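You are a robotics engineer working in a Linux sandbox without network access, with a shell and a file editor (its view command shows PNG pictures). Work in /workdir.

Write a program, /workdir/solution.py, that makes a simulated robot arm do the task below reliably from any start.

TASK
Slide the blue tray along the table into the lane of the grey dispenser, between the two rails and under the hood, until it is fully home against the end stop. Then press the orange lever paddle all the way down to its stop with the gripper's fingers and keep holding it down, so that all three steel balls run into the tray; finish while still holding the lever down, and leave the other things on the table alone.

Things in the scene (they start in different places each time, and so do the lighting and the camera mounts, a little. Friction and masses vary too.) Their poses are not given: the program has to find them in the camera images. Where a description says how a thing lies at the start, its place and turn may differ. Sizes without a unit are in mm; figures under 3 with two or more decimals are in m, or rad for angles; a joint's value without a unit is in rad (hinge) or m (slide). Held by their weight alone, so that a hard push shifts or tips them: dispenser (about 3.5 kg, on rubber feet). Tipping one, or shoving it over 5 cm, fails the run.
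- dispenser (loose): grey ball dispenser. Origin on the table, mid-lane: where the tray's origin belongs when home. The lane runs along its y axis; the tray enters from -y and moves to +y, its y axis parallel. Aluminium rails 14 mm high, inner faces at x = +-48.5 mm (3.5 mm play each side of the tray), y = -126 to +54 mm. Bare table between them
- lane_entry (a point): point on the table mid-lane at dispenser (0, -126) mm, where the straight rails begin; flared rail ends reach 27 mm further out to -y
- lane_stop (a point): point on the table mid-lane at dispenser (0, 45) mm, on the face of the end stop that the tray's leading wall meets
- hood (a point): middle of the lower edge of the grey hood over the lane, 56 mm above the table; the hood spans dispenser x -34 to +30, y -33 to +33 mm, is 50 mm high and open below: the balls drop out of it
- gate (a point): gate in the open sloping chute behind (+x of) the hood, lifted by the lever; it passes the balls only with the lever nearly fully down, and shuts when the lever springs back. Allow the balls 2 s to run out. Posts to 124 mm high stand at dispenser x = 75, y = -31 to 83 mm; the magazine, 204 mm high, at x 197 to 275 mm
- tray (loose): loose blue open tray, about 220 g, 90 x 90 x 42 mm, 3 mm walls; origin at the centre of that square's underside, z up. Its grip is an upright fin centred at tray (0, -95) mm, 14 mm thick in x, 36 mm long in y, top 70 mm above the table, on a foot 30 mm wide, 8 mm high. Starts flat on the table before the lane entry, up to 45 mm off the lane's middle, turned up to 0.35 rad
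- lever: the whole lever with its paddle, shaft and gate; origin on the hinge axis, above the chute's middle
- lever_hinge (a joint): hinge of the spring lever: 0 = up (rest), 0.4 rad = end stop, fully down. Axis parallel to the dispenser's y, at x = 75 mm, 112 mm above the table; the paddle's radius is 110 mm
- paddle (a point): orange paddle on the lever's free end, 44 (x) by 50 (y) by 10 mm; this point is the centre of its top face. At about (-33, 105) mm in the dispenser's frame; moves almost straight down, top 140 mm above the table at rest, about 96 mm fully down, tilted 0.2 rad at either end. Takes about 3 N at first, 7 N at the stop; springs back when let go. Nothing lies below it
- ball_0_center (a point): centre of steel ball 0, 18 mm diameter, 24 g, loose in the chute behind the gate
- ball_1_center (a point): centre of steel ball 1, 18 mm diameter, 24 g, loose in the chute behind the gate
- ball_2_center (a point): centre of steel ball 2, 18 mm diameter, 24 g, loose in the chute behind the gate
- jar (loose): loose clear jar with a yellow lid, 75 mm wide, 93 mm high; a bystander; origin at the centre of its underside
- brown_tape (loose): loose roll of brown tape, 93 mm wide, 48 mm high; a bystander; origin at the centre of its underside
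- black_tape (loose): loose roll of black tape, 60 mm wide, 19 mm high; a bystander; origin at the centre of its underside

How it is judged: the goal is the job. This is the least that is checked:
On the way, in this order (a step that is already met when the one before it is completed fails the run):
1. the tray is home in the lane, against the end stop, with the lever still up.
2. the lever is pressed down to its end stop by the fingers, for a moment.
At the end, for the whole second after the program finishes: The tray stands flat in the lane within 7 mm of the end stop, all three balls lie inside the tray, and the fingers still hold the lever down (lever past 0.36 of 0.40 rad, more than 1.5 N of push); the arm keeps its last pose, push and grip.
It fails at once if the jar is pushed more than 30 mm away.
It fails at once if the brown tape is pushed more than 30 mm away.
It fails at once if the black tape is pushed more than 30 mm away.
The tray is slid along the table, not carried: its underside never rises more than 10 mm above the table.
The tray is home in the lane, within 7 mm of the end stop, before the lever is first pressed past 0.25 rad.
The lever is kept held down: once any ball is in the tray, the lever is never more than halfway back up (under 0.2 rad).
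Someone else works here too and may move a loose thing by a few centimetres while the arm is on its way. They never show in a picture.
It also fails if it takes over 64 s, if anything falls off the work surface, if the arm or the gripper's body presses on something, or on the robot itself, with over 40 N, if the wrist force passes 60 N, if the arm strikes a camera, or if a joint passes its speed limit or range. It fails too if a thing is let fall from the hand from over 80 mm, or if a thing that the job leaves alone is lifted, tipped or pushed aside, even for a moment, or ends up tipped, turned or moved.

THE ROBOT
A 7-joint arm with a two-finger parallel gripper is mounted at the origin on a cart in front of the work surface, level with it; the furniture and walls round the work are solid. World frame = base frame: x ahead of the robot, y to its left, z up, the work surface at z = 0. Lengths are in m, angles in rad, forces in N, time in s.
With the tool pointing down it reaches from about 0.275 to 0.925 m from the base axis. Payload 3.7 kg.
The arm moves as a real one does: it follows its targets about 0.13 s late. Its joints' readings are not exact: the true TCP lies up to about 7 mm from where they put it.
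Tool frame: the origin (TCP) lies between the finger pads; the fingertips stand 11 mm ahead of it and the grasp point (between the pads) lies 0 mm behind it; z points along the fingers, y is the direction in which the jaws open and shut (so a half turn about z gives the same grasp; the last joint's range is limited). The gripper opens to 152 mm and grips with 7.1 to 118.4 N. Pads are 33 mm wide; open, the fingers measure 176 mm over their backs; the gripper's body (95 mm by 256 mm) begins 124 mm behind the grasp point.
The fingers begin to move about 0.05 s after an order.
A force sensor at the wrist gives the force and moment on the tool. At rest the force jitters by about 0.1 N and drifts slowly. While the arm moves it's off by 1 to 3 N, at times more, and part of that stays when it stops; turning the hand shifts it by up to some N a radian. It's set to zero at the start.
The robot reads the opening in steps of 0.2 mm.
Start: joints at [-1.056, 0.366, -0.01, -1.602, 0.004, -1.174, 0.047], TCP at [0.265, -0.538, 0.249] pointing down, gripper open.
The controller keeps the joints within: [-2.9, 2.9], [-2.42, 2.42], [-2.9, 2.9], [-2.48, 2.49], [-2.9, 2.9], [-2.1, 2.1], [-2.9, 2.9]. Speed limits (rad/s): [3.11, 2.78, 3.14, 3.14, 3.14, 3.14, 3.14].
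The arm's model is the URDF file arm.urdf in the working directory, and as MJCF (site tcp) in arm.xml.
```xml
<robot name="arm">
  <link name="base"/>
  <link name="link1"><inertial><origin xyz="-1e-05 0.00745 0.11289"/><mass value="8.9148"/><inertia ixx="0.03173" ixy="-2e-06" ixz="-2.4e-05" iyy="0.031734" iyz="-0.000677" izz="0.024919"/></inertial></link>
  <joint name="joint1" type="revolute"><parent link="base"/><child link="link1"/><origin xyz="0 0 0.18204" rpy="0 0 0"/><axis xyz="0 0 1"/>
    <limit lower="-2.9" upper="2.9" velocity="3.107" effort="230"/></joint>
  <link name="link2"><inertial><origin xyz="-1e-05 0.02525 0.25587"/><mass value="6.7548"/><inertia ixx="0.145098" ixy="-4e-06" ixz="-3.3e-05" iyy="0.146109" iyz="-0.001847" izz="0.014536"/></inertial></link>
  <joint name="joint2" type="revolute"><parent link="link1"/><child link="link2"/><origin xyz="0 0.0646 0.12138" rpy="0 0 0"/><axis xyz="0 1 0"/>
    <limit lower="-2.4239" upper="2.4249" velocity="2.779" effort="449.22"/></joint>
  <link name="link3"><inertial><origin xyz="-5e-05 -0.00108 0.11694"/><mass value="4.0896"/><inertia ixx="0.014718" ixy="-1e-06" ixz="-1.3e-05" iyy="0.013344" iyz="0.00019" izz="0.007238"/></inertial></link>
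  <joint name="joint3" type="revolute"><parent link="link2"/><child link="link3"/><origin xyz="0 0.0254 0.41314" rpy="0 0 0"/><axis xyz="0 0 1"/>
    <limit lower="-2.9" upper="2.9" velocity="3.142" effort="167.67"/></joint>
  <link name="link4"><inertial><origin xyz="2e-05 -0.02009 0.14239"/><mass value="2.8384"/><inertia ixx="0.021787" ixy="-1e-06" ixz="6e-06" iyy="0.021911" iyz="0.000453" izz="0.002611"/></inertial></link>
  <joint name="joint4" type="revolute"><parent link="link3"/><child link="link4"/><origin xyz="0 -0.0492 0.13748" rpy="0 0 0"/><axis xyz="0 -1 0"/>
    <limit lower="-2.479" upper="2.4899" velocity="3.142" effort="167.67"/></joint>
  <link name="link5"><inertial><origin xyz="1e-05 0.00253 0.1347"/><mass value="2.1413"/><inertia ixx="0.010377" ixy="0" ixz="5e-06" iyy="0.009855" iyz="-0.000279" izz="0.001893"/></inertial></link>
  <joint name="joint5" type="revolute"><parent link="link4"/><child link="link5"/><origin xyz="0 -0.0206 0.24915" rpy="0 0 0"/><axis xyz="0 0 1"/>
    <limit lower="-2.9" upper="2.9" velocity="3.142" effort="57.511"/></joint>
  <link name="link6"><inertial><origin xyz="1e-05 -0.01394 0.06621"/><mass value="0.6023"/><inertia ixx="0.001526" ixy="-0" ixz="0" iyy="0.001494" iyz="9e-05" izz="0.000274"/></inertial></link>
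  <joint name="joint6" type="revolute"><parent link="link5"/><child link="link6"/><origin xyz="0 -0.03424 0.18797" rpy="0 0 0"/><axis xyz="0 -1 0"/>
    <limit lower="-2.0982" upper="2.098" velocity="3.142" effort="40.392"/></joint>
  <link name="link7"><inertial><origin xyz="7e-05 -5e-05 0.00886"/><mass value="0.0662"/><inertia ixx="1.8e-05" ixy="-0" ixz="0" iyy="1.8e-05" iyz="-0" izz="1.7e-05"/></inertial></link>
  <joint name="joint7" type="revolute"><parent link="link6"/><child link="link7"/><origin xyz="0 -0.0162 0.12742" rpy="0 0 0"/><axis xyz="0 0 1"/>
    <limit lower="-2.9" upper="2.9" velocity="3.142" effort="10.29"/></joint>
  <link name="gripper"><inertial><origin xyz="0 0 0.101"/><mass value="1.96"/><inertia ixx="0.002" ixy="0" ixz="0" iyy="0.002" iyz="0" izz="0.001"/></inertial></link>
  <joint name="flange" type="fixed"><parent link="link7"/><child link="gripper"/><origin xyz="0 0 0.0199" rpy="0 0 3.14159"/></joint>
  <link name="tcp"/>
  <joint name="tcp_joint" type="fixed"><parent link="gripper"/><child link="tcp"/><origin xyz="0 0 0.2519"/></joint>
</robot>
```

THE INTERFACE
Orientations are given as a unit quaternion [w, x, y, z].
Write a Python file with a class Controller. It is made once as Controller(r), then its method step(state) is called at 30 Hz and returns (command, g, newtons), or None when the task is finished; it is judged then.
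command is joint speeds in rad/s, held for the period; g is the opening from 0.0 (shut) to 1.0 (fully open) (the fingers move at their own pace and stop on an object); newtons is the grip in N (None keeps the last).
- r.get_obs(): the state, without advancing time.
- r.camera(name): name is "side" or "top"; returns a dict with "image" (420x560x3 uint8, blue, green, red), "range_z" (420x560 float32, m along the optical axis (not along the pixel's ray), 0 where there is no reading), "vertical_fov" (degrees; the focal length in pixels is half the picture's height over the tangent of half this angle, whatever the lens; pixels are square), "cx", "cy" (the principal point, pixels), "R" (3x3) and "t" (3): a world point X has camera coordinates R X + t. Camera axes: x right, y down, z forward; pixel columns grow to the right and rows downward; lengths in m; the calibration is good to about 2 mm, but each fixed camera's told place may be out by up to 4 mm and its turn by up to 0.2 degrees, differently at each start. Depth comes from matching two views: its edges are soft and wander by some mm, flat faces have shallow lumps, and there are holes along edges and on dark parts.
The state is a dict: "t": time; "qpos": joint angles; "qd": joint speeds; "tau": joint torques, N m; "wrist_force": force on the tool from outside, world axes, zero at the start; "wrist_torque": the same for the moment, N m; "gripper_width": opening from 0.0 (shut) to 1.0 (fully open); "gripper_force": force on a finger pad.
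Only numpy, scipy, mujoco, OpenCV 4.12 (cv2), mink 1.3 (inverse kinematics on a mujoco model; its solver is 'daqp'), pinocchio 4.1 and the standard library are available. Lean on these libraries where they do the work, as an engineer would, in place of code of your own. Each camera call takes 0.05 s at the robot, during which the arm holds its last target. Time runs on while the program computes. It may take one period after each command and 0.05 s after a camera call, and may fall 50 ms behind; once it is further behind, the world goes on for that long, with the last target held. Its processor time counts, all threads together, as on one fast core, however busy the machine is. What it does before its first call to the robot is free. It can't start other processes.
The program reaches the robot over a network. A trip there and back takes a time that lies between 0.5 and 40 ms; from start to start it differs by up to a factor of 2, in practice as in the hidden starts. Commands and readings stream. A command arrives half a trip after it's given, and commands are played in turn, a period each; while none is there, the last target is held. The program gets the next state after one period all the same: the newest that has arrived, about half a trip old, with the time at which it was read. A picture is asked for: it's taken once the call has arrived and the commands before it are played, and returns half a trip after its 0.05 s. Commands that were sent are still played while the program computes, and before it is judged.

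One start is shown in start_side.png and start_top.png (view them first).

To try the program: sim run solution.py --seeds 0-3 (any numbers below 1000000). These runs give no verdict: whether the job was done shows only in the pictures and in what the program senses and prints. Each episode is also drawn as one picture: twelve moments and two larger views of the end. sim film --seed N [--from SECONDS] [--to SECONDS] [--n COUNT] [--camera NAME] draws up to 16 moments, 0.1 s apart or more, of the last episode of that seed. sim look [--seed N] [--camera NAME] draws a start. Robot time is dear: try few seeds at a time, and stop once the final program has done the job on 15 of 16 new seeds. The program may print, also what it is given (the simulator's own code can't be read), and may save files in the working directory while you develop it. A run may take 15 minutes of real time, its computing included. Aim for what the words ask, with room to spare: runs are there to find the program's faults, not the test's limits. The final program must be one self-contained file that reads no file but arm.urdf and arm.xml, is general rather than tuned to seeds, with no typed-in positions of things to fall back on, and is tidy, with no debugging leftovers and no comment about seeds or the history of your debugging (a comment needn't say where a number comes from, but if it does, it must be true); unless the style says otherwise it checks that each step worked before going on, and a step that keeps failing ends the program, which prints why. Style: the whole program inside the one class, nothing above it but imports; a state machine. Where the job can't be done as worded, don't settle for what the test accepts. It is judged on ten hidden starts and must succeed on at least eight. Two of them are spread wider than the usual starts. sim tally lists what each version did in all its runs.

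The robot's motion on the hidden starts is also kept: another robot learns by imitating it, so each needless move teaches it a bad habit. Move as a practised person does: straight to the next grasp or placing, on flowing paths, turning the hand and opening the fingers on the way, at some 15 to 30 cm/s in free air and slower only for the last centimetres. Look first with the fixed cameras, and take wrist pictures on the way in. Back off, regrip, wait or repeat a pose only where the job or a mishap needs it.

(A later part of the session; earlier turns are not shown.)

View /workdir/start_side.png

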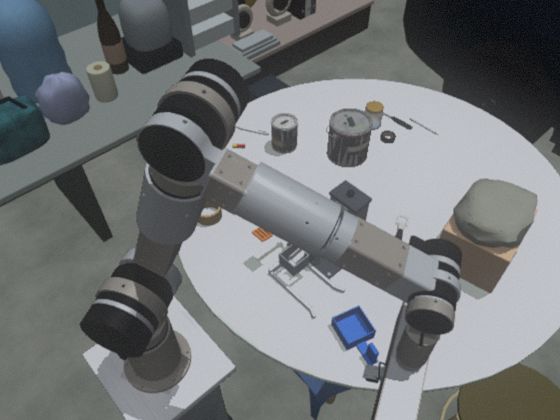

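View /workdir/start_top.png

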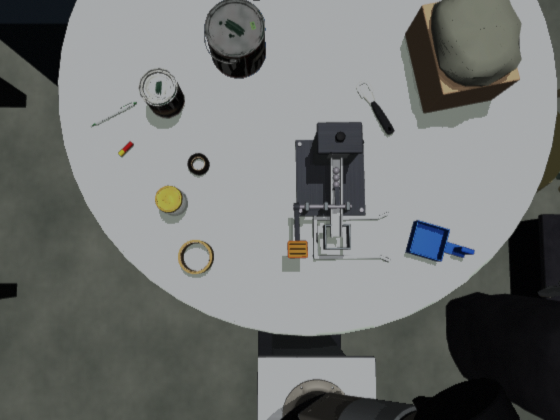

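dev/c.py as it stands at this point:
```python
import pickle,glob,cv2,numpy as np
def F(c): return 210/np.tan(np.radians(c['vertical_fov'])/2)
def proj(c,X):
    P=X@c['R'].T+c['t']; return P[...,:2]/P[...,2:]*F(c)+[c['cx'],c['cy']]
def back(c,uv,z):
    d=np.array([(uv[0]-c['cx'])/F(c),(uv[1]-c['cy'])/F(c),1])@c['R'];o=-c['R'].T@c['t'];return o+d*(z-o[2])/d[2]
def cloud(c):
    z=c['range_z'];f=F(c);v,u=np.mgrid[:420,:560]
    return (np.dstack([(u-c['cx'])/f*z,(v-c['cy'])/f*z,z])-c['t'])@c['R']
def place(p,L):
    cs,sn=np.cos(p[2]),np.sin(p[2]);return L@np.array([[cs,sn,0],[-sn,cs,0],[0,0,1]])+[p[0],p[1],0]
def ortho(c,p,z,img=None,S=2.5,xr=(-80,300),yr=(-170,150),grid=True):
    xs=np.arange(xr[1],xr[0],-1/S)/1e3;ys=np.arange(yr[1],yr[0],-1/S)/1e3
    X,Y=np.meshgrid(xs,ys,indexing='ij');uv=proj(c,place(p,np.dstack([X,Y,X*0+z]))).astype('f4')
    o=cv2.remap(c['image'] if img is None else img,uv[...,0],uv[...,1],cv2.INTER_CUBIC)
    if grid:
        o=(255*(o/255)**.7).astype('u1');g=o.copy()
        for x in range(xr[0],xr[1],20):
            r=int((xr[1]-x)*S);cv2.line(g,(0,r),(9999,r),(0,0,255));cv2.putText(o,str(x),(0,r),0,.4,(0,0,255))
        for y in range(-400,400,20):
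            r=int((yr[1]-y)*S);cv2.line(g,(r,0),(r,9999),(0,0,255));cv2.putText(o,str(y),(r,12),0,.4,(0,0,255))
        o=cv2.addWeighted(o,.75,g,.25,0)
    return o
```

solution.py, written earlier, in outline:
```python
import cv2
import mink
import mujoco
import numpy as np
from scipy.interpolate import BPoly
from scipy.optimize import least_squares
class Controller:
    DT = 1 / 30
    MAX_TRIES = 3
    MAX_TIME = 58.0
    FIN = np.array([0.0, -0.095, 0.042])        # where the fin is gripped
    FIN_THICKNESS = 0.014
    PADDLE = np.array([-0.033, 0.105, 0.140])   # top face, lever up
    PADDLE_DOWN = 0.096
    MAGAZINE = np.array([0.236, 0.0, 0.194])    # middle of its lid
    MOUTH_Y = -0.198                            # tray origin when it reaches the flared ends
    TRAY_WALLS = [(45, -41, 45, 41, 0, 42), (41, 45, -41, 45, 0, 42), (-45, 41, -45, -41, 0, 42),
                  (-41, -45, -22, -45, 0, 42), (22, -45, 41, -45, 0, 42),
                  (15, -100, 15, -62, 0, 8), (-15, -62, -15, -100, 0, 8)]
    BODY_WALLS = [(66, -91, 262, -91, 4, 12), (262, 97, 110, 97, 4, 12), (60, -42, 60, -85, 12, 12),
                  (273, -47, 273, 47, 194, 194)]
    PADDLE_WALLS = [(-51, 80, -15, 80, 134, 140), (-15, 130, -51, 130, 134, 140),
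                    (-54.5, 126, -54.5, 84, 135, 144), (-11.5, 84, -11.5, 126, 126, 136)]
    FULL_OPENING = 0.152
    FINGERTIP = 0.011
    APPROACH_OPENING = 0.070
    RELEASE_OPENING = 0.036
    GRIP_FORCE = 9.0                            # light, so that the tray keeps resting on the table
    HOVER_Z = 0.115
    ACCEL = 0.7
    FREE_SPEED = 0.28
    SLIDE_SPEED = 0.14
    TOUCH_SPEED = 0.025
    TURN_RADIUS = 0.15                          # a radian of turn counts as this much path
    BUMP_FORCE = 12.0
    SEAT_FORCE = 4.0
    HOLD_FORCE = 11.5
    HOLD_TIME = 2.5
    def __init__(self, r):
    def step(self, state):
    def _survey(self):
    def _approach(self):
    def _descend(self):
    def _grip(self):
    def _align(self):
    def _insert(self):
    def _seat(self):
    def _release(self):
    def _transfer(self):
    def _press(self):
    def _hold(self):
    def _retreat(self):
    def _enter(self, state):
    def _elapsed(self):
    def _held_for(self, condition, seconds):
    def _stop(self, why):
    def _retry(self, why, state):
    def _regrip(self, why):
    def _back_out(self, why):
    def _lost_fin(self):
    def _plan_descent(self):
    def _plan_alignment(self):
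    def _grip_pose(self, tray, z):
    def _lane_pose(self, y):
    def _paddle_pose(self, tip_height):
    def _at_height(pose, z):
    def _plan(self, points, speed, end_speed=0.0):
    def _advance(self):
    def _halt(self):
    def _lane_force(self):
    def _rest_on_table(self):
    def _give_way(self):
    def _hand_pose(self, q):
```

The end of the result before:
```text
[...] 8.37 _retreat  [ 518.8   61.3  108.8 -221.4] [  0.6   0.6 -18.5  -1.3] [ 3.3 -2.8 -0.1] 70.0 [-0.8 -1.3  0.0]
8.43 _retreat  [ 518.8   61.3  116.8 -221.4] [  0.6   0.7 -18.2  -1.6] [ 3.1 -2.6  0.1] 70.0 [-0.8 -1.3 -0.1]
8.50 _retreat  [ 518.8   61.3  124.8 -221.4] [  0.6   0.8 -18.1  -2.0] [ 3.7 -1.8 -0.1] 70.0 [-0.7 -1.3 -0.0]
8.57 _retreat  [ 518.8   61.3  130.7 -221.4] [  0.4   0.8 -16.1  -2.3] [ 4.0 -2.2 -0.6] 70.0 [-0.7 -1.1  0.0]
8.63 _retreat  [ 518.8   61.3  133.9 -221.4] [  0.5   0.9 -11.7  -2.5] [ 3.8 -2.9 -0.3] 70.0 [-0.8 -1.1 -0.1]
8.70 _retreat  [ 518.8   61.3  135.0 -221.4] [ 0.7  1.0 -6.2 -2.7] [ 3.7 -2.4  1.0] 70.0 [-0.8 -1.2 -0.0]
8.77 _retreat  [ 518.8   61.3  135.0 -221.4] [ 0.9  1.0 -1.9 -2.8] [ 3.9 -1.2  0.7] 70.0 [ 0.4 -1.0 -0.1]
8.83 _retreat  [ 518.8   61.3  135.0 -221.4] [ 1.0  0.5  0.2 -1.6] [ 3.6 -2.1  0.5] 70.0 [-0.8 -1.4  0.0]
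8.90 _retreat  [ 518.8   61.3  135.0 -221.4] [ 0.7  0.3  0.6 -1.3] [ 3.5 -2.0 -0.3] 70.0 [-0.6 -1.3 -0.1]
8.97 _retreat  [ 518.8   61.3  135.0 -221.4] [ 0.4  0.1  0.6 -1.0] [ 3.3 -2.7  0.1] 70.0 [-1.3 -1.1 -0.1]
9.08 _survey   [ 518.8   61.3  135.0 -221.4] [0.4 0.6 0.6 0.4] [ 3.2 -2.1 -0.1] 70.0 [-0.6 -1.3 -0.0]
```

```bash
cd /workdir; cat > dev/pics.py <<'E'
import sys;sys.path.insert(0,'.')
from c import *
d=pickle.load(open(sorted(glob.glob('data/r_*'))[int(sys.argv[1])],'rb'))
from solution import Controller
class R:
    def get_obs(s): return {'qpos':d['L'][0][6]}
    def camera(s,n): return s.p
r=R();C=Controller(r);ims=[]
for r.p in d['P']:
    if r.p['name']!='top': continue
    v=C._picture('top');D=C._find_dispenser(v)
    if D is None: D=d['D']
    o=ortho(r.p,D,.014,S=1.4,xr=(-110,150),yr=(-320,130));cv2.putText(o,r.p['state']+' %.2f'%r.p['now'],(60,40),0,.6,(0,255,255),2);ims.append(o)
while len(ims)%3: ims.append(ims[0]*0)
cv2.imwrite('v.png',np.vstack([np.hstack(ims[i:i+3]) for i in range(0,len(ims),3)]))
E
python3 dev/pics.py -1
cat > dev/j.py <<'E'
import sys;sys.path.insert(0,'.')
from c import *
import matplotlib;matplotlib.use('Agg');import matplotlib.pyplot as plt
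d=pickle.load(open(sorted(glob.glob('data/r_*'))[int(sys.argv[1])],'rb'));L=d['L']
from solution import Controller
class R:
    def get_obs(s): return {'qpos':L[0][6]}
C=Controller(R());Q=[]
for l in L: C.ref=l[2];C._joint_speeds();Q.append(C.target.q.copy())
Q=np.array(Q);t=np.array([l[0] for l in L]);q=np.array([l[6] for l in L])
# time at which each command starts to be played
tc=np.r_[t[1:]-1/30,t[-1]]
T=np.c_[tc,tc+1/30-1e-6].ravel();QQ=np.stack([np.vstack([Q[:1],Q[:-1]]),Q],1).reshape(-1,7)
tt=np.arange(0,t[-1],.002);U=np.array([np.interp(tt,np.maximum.accumulate(T),QQ[:,j]) for j in range(7)]).T
from scipy.signal import lfilter
from scipy.optimize import least_squares
def model(p,j):
    a=np.exp(-.002/abs(p[1]));y=U[:,j]-U[0,j]
    for _ in range(2): y=lfilter([1-a],[1,-a],y)
    return np.interp(t-p[0],tt,y)+U[0,j]
fig,ax=plt.subplots(7,1,figsize=(16,14))
for j in range(7):
    p=least_squares(lambda p:model(p,j)-q[:,j],[.03,.05]).x;print(j,p,p[0]+2*p[1])
    ax[j].plot(t,1e3*(q[:,j]-model(p,j)));ax[j].grid();ax[j].twinx().plot(t,np.gradient(Q[:,j])*30,'r')
plt.tight_layout();plt.savefig('v2.png')
E
python3 dev/j.py -1
```

View /workdir/v.png

View /workdir/v2.png

```text
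Traceback (most recent call last):
  File "/workdir/dev/j.py", line 3, in <module>
    import matplotlib;matplotlib.use('Agg');import matplotlib.pyplot as plt
    ^^^^^^^^^^^^^^^^^
ModuleNotFoundError: No module named 'matplotlib'
```

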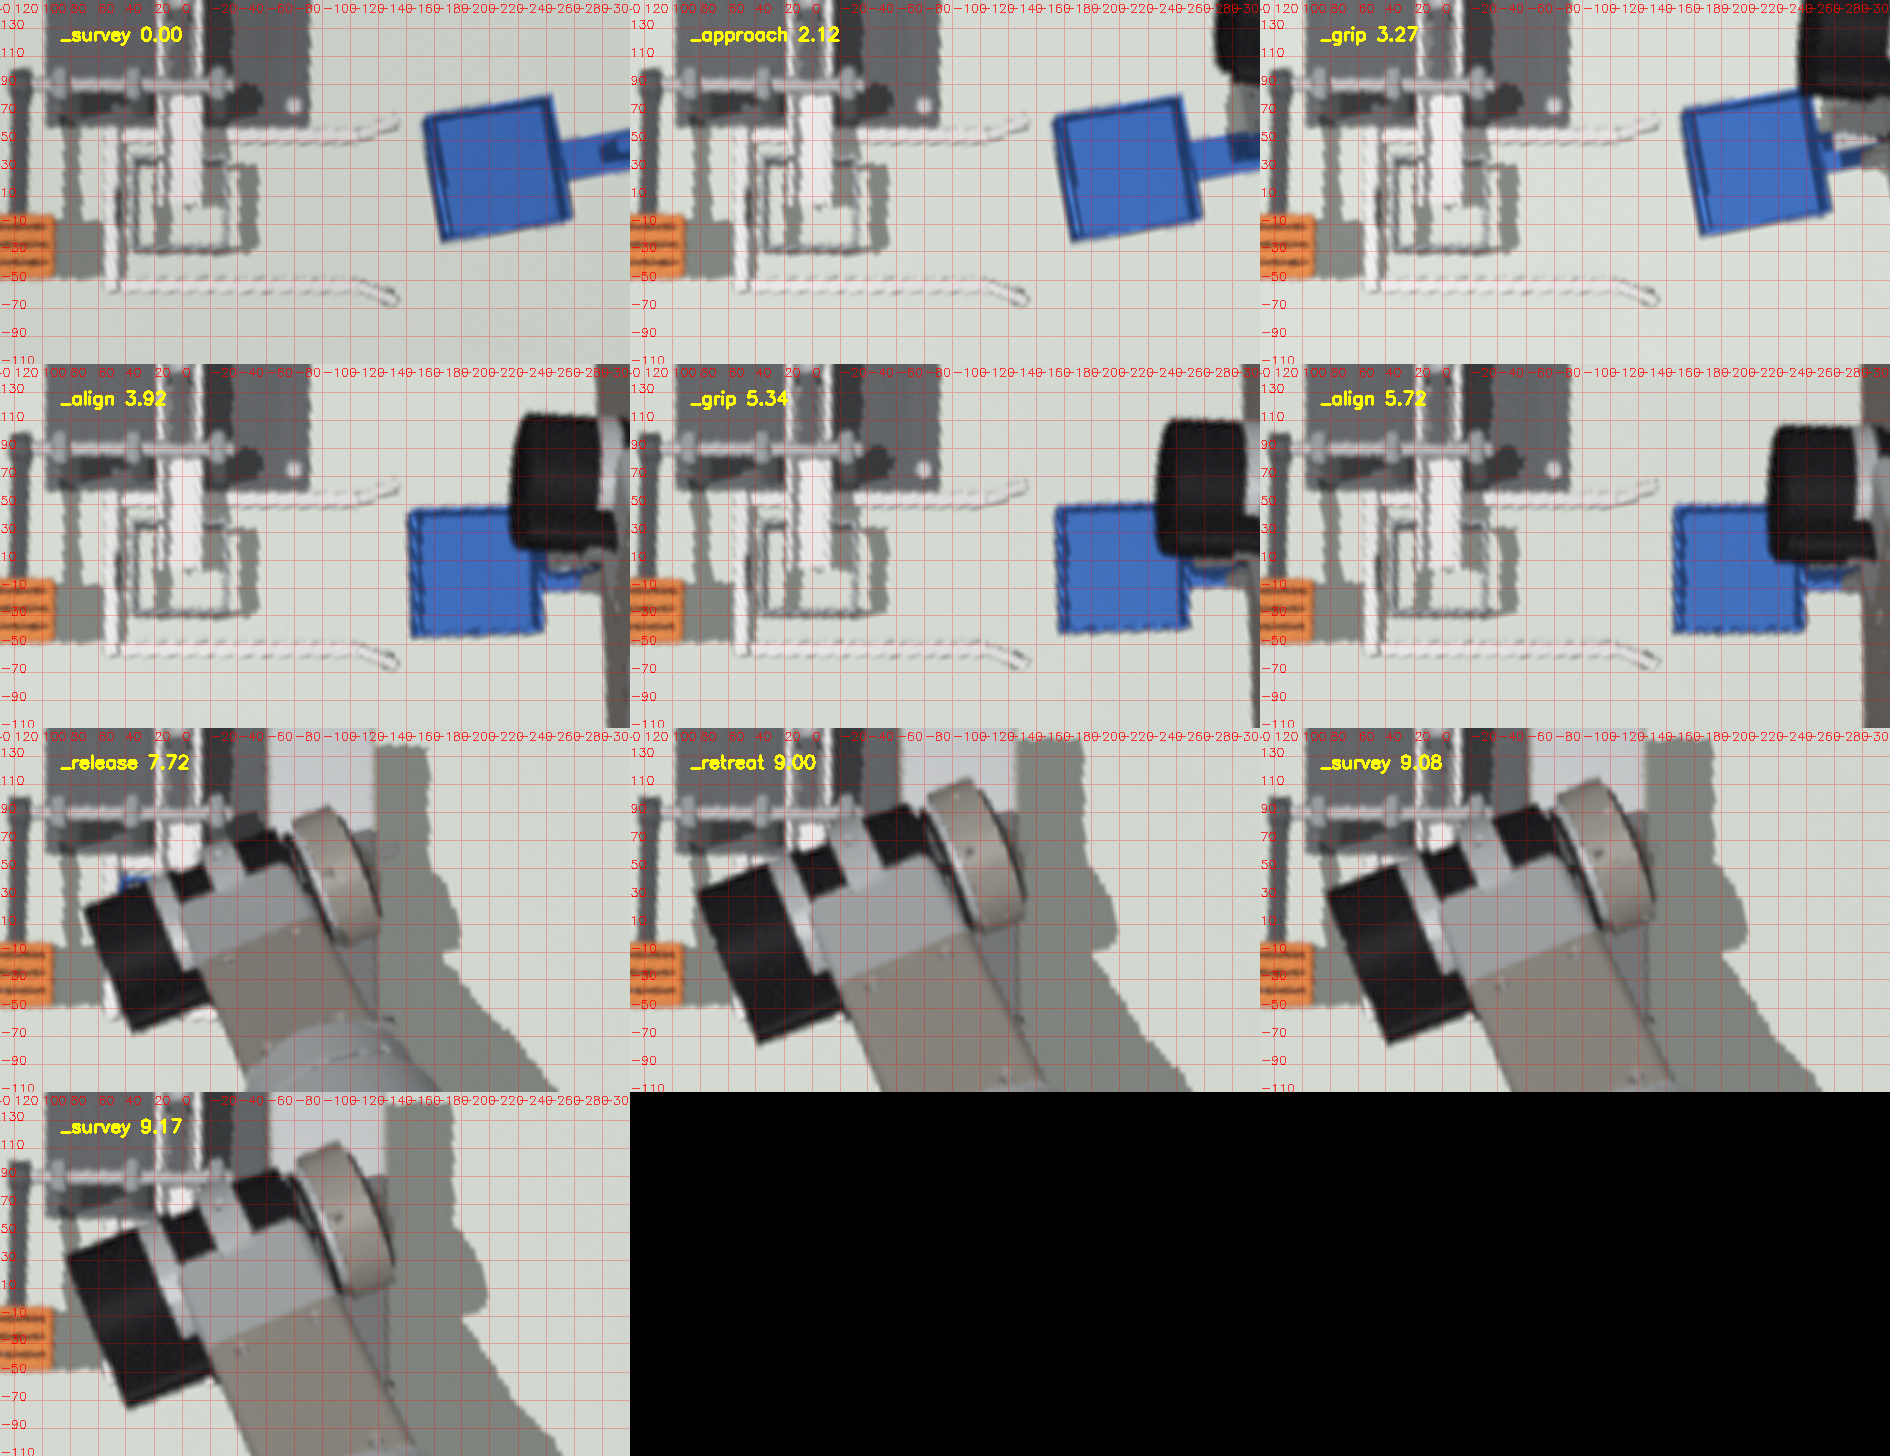

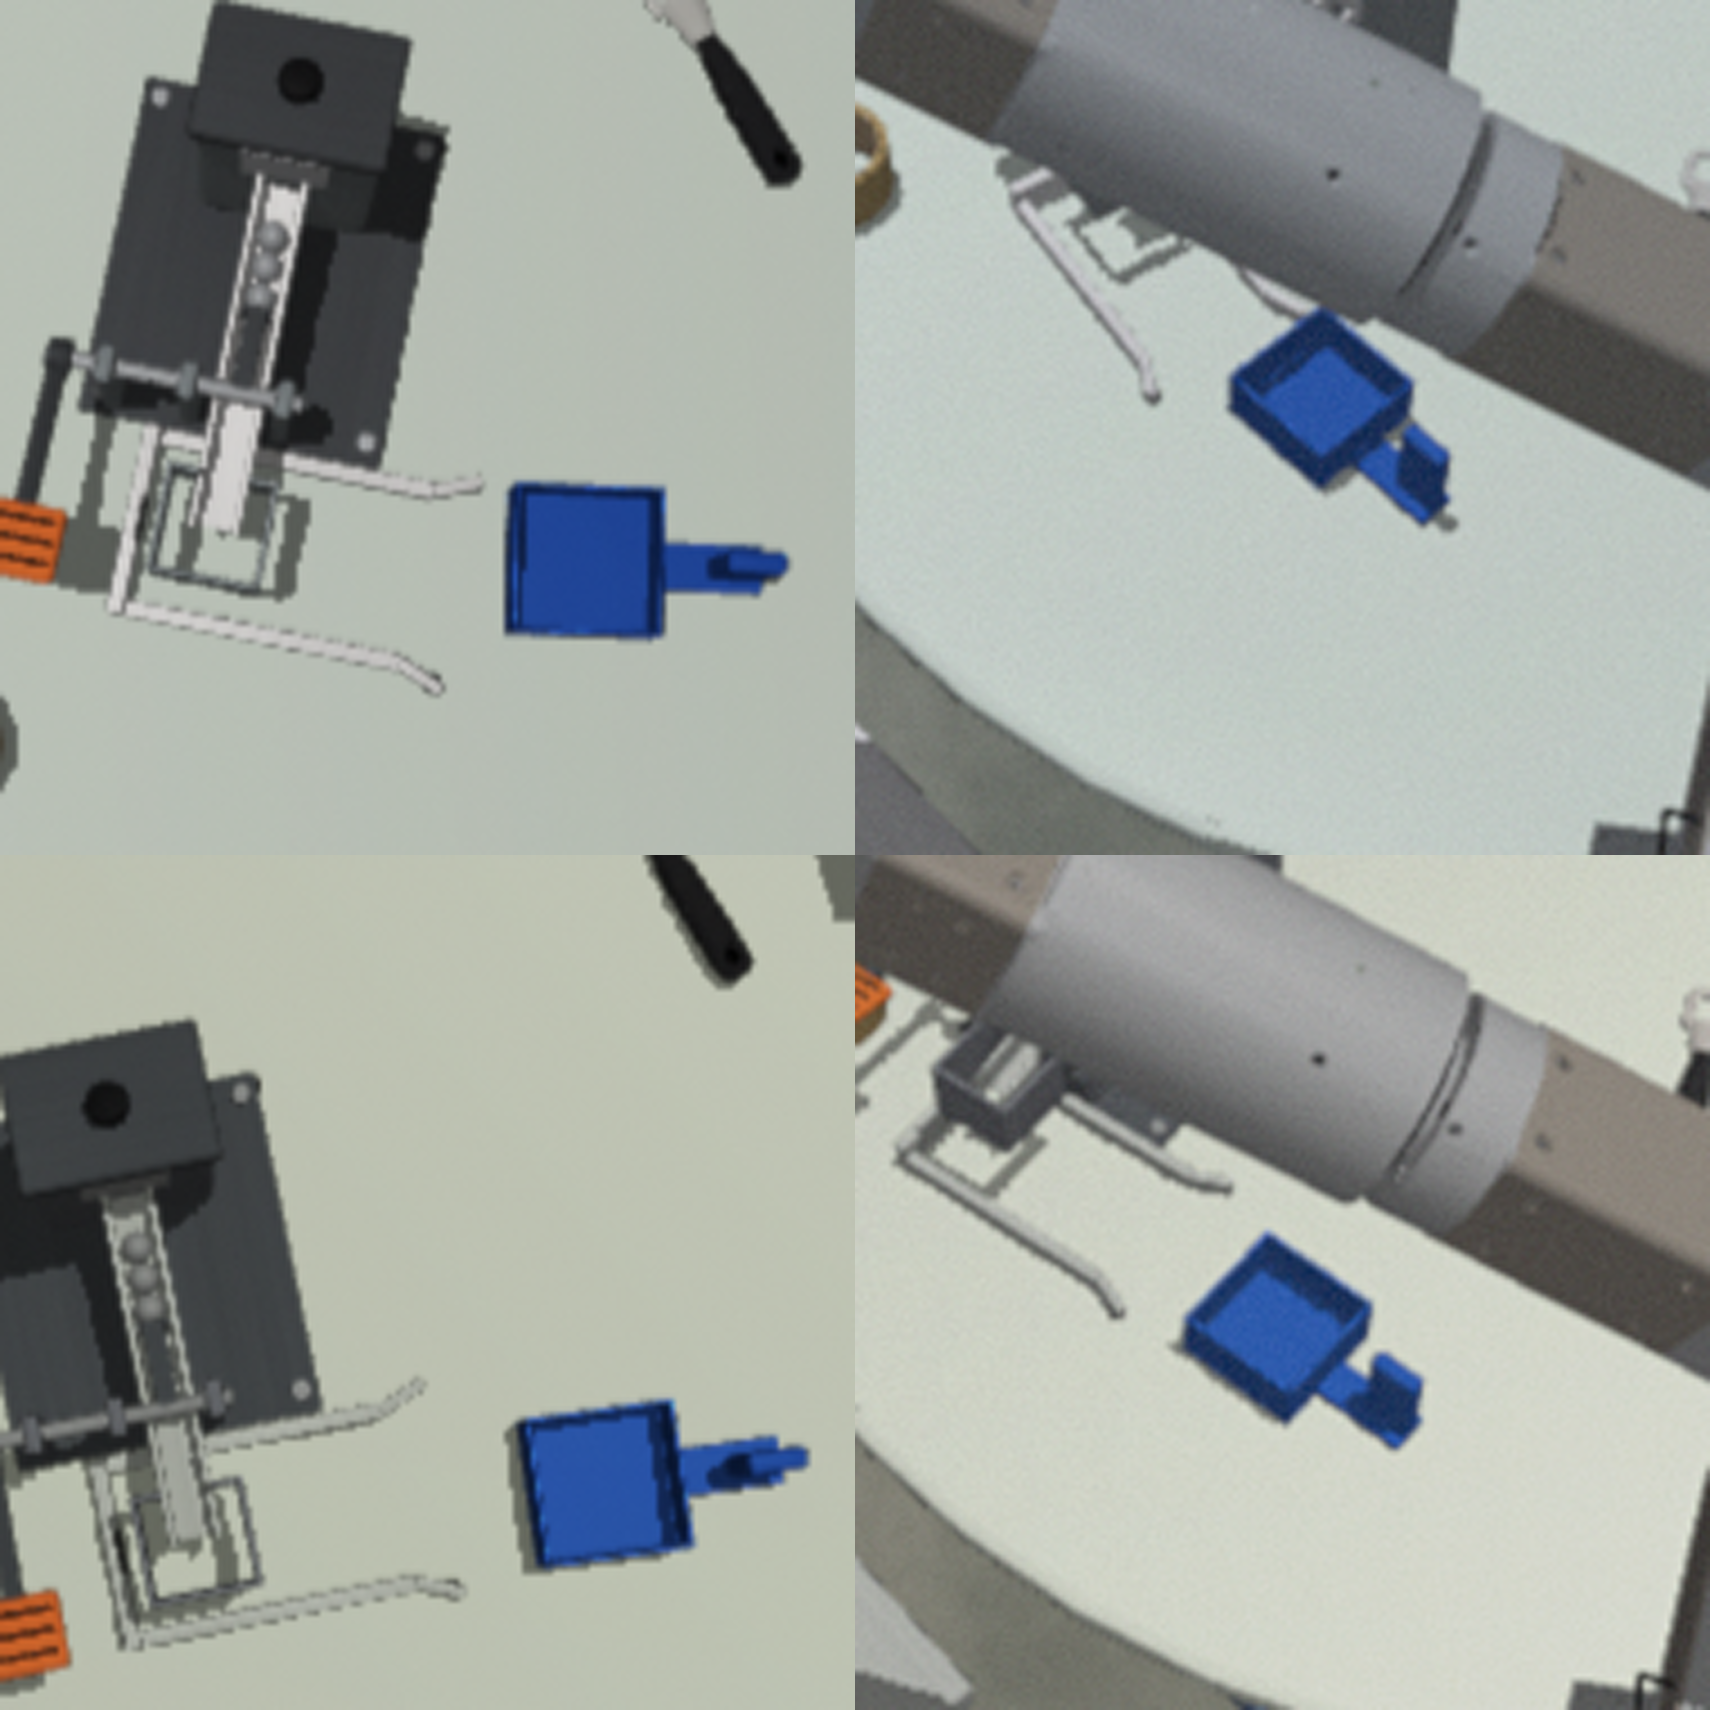

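```bash
cd /workdir; cat >> dev/c.py <<'E'
def plot(name,t,panels,W=1600,H=190):
    out=[]
    for title,ys in panels:
        im=np.full((H,W,3),255,'u1');m=max(np.abs(ys[0]).max(),1e-6)
        for s in np.arange(0,t[-1],1): x=int(s/t[-1]*W);cv2.line(im,(x,0),(x,H),(220,220,220));cv2.putText(im,'%d'%s,(x,H-3),0,.4,(0,0,0))
        cv2.line(im,(0,H//2),(W,H//2),(180,180,180));cv2.line(im,(0,0),(W,0),(0,0,0))
        for y,c in zip(ys,[(255,0,0),(0,0,255),(0,150,0)]):
            cv2.polylines(im,[np.c_[t/t[-1]*W,H/2-y/np.abs(y).max()*H*.47].astype('i4')],False,c,1,cv2.LINE_AA)
        cv2.putText(im,title+' '+' '.join('%.2f'%np.abs(y).max() for y in ys),(5,15),0,.5,(0,0,0));out.append(im)
    cv2.imwrite(name,np.vstack(out))
E
python3 - <<'E'
s=open('dev/j.py').read()
s=s.replace("import matplotlib;matplotlib.use('Agg');import matplotlib.pyplot as plt\n","").replace("fig,ax=plt.subplots(7,1,figsize=(16,14))","pan=[]")
s=s[:s.index("    ax[j]")]+"    pan.append(('j%d'%(j+1),[1e3*(q[:,j]-model(p,j)),np.gradient(model(p,j),t)]))\nplot('v2.png',t,pan)\n"
open('dev/j.py','w').write(s)
E
python3 dev/j.py -1
```

View /workdir/v2.png

```text
0 [0.06397122 0.03603139] 0.13603401080739852
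1 [0.13530017 0.01192628] 0.15915271729818725
2 [ 0.70100121 -0.00223921] 0.696522781396511
3 [0.06301653 0.04409739] 0.1512113189615446
4 [0.21937707 0.17631045] 0.571997961789795
5 [0.02180847 0.05501965] 0.13184776408417634
6 [0.01794285 0.05592208] 0.12978699864259866
```

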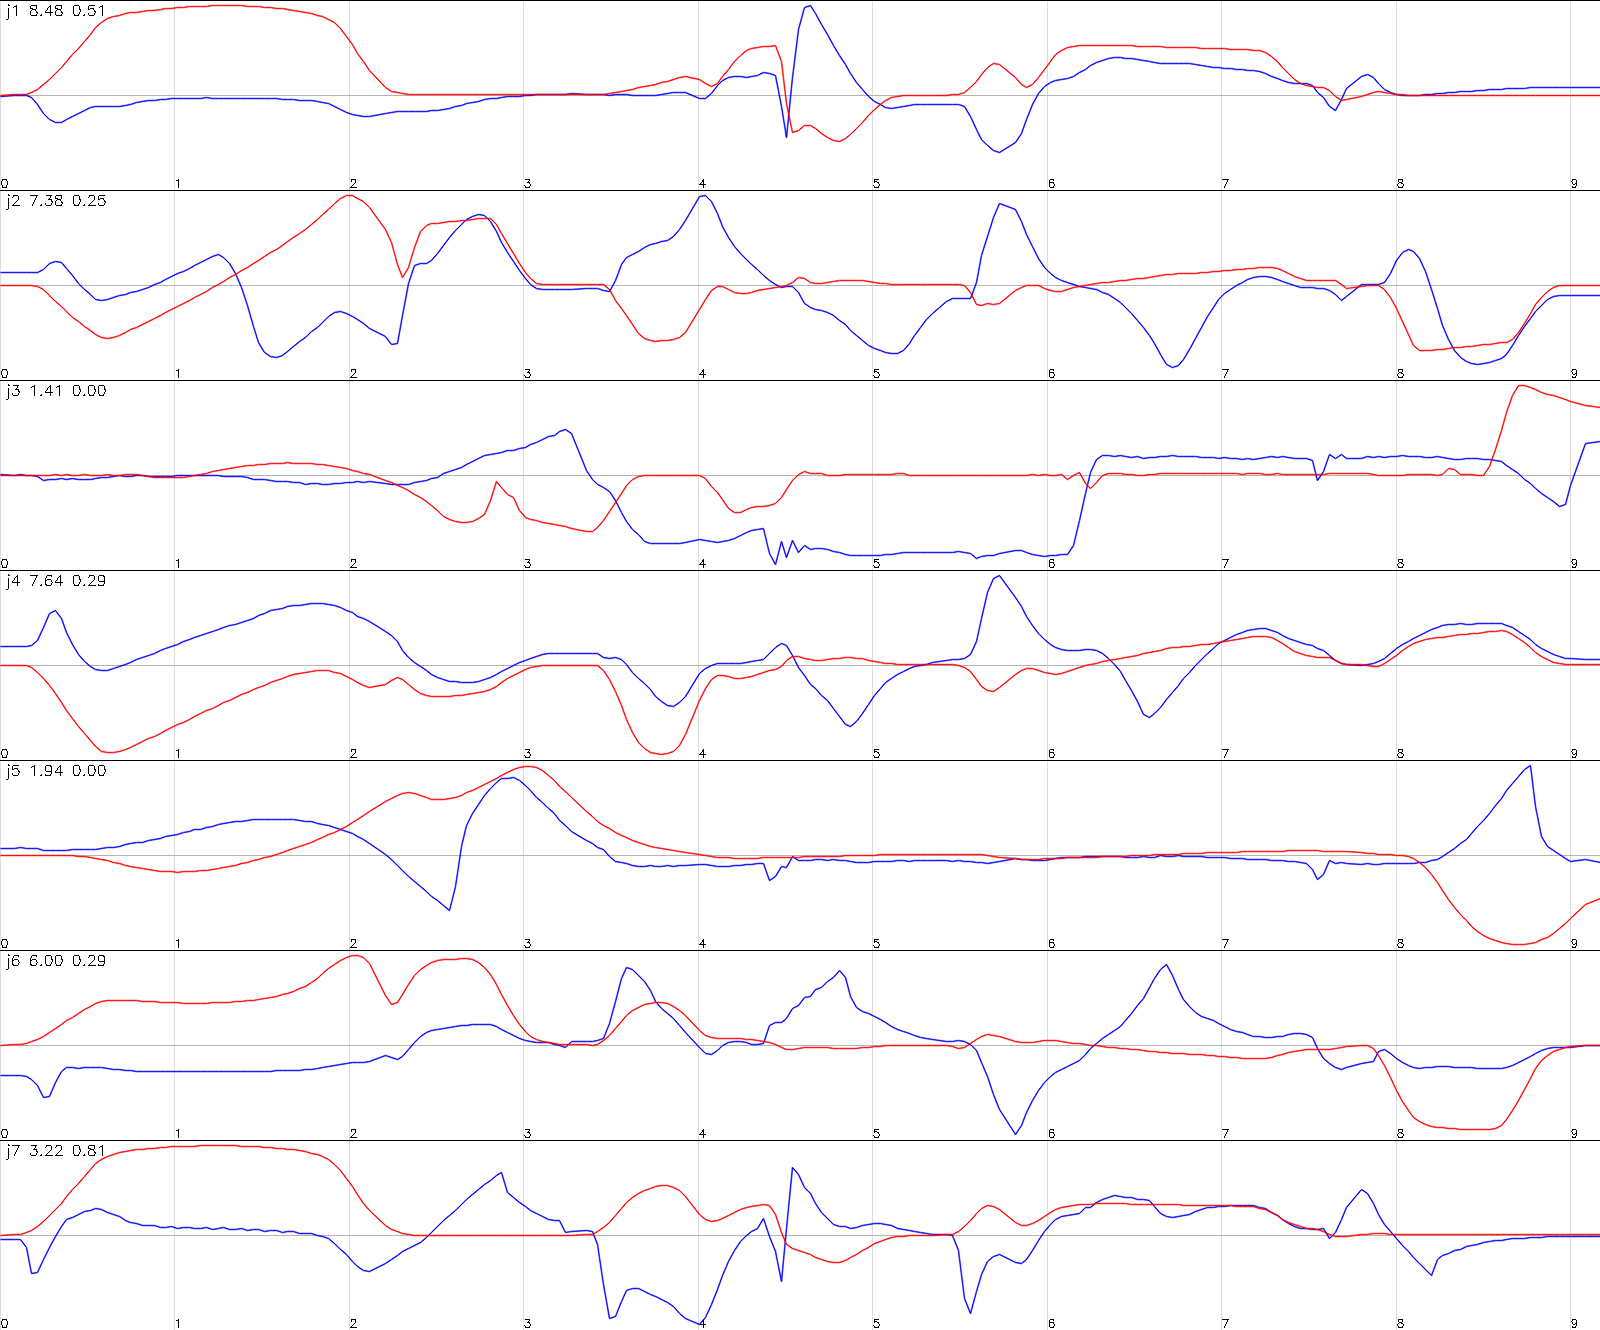

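```bash
cd /workdir; cat > dev/id.py <<'E'
exec(open('dev/j.py').read().split("def model")[0])
def sim(p,j,U=U):
    d,tau,b,Ti,visc=np.abs(p)
    a=np.exp(-.002/tau);y=U[:,j]-U[0,j]
    for _ in range(2): y=lfilter([1-a],[1,-a],y)
    x=0;I=0;o=np.empty(len(y));b*=1e-3
    for i,u in enumerate(y):
        e=u-x;s=e+I;I+=e*.002/Ti
        x+=(s-min(max(s,-b),b))*min(1,.002/visc);o[i]=x
    return np.interp(t-d,tt,o)+U[0,j]
pan=[]
for j in (0,1,3,5,6):
    m=t>1
    f=least_squares(lambda p:1e3*(sim(p,j)-q[:,j])[m],[.03,.05,4,.2,.02],diff_step=1e-2,x_scale=[.01,.01,1,.1,.01],loss='soft_l1');print(j+1,np.abs(f.x).round(3),f.fun.std())
    pan.append(('j%d'%(j+1),[1e3*(q[:,j]-sim(f.x,j))]))
plot('v2.png',t,pan)
E
python3 dev/id.py -1
```

```text
1 [2.70e-02 5.50e-02 7.42e+00 1.35e-01 2.00e-03] 1.3976877781789663
2 [8.300e-02 2.900e-02 5.554e+00 2.850e-01 1.000e-03] 2.2469768847002904
4 [3.900e-02 5.200e-02 5.996e+00 1.800e-01 1.000e-03] 1.6152075958587417
6 [0.019 0.056 4.833 0.187 0.   ] 1.2683117963790969
7 [7.000e-03 6.200e-02 2.352e+00 1.860e-01 1.000e-03] 0.6771185305537889
```

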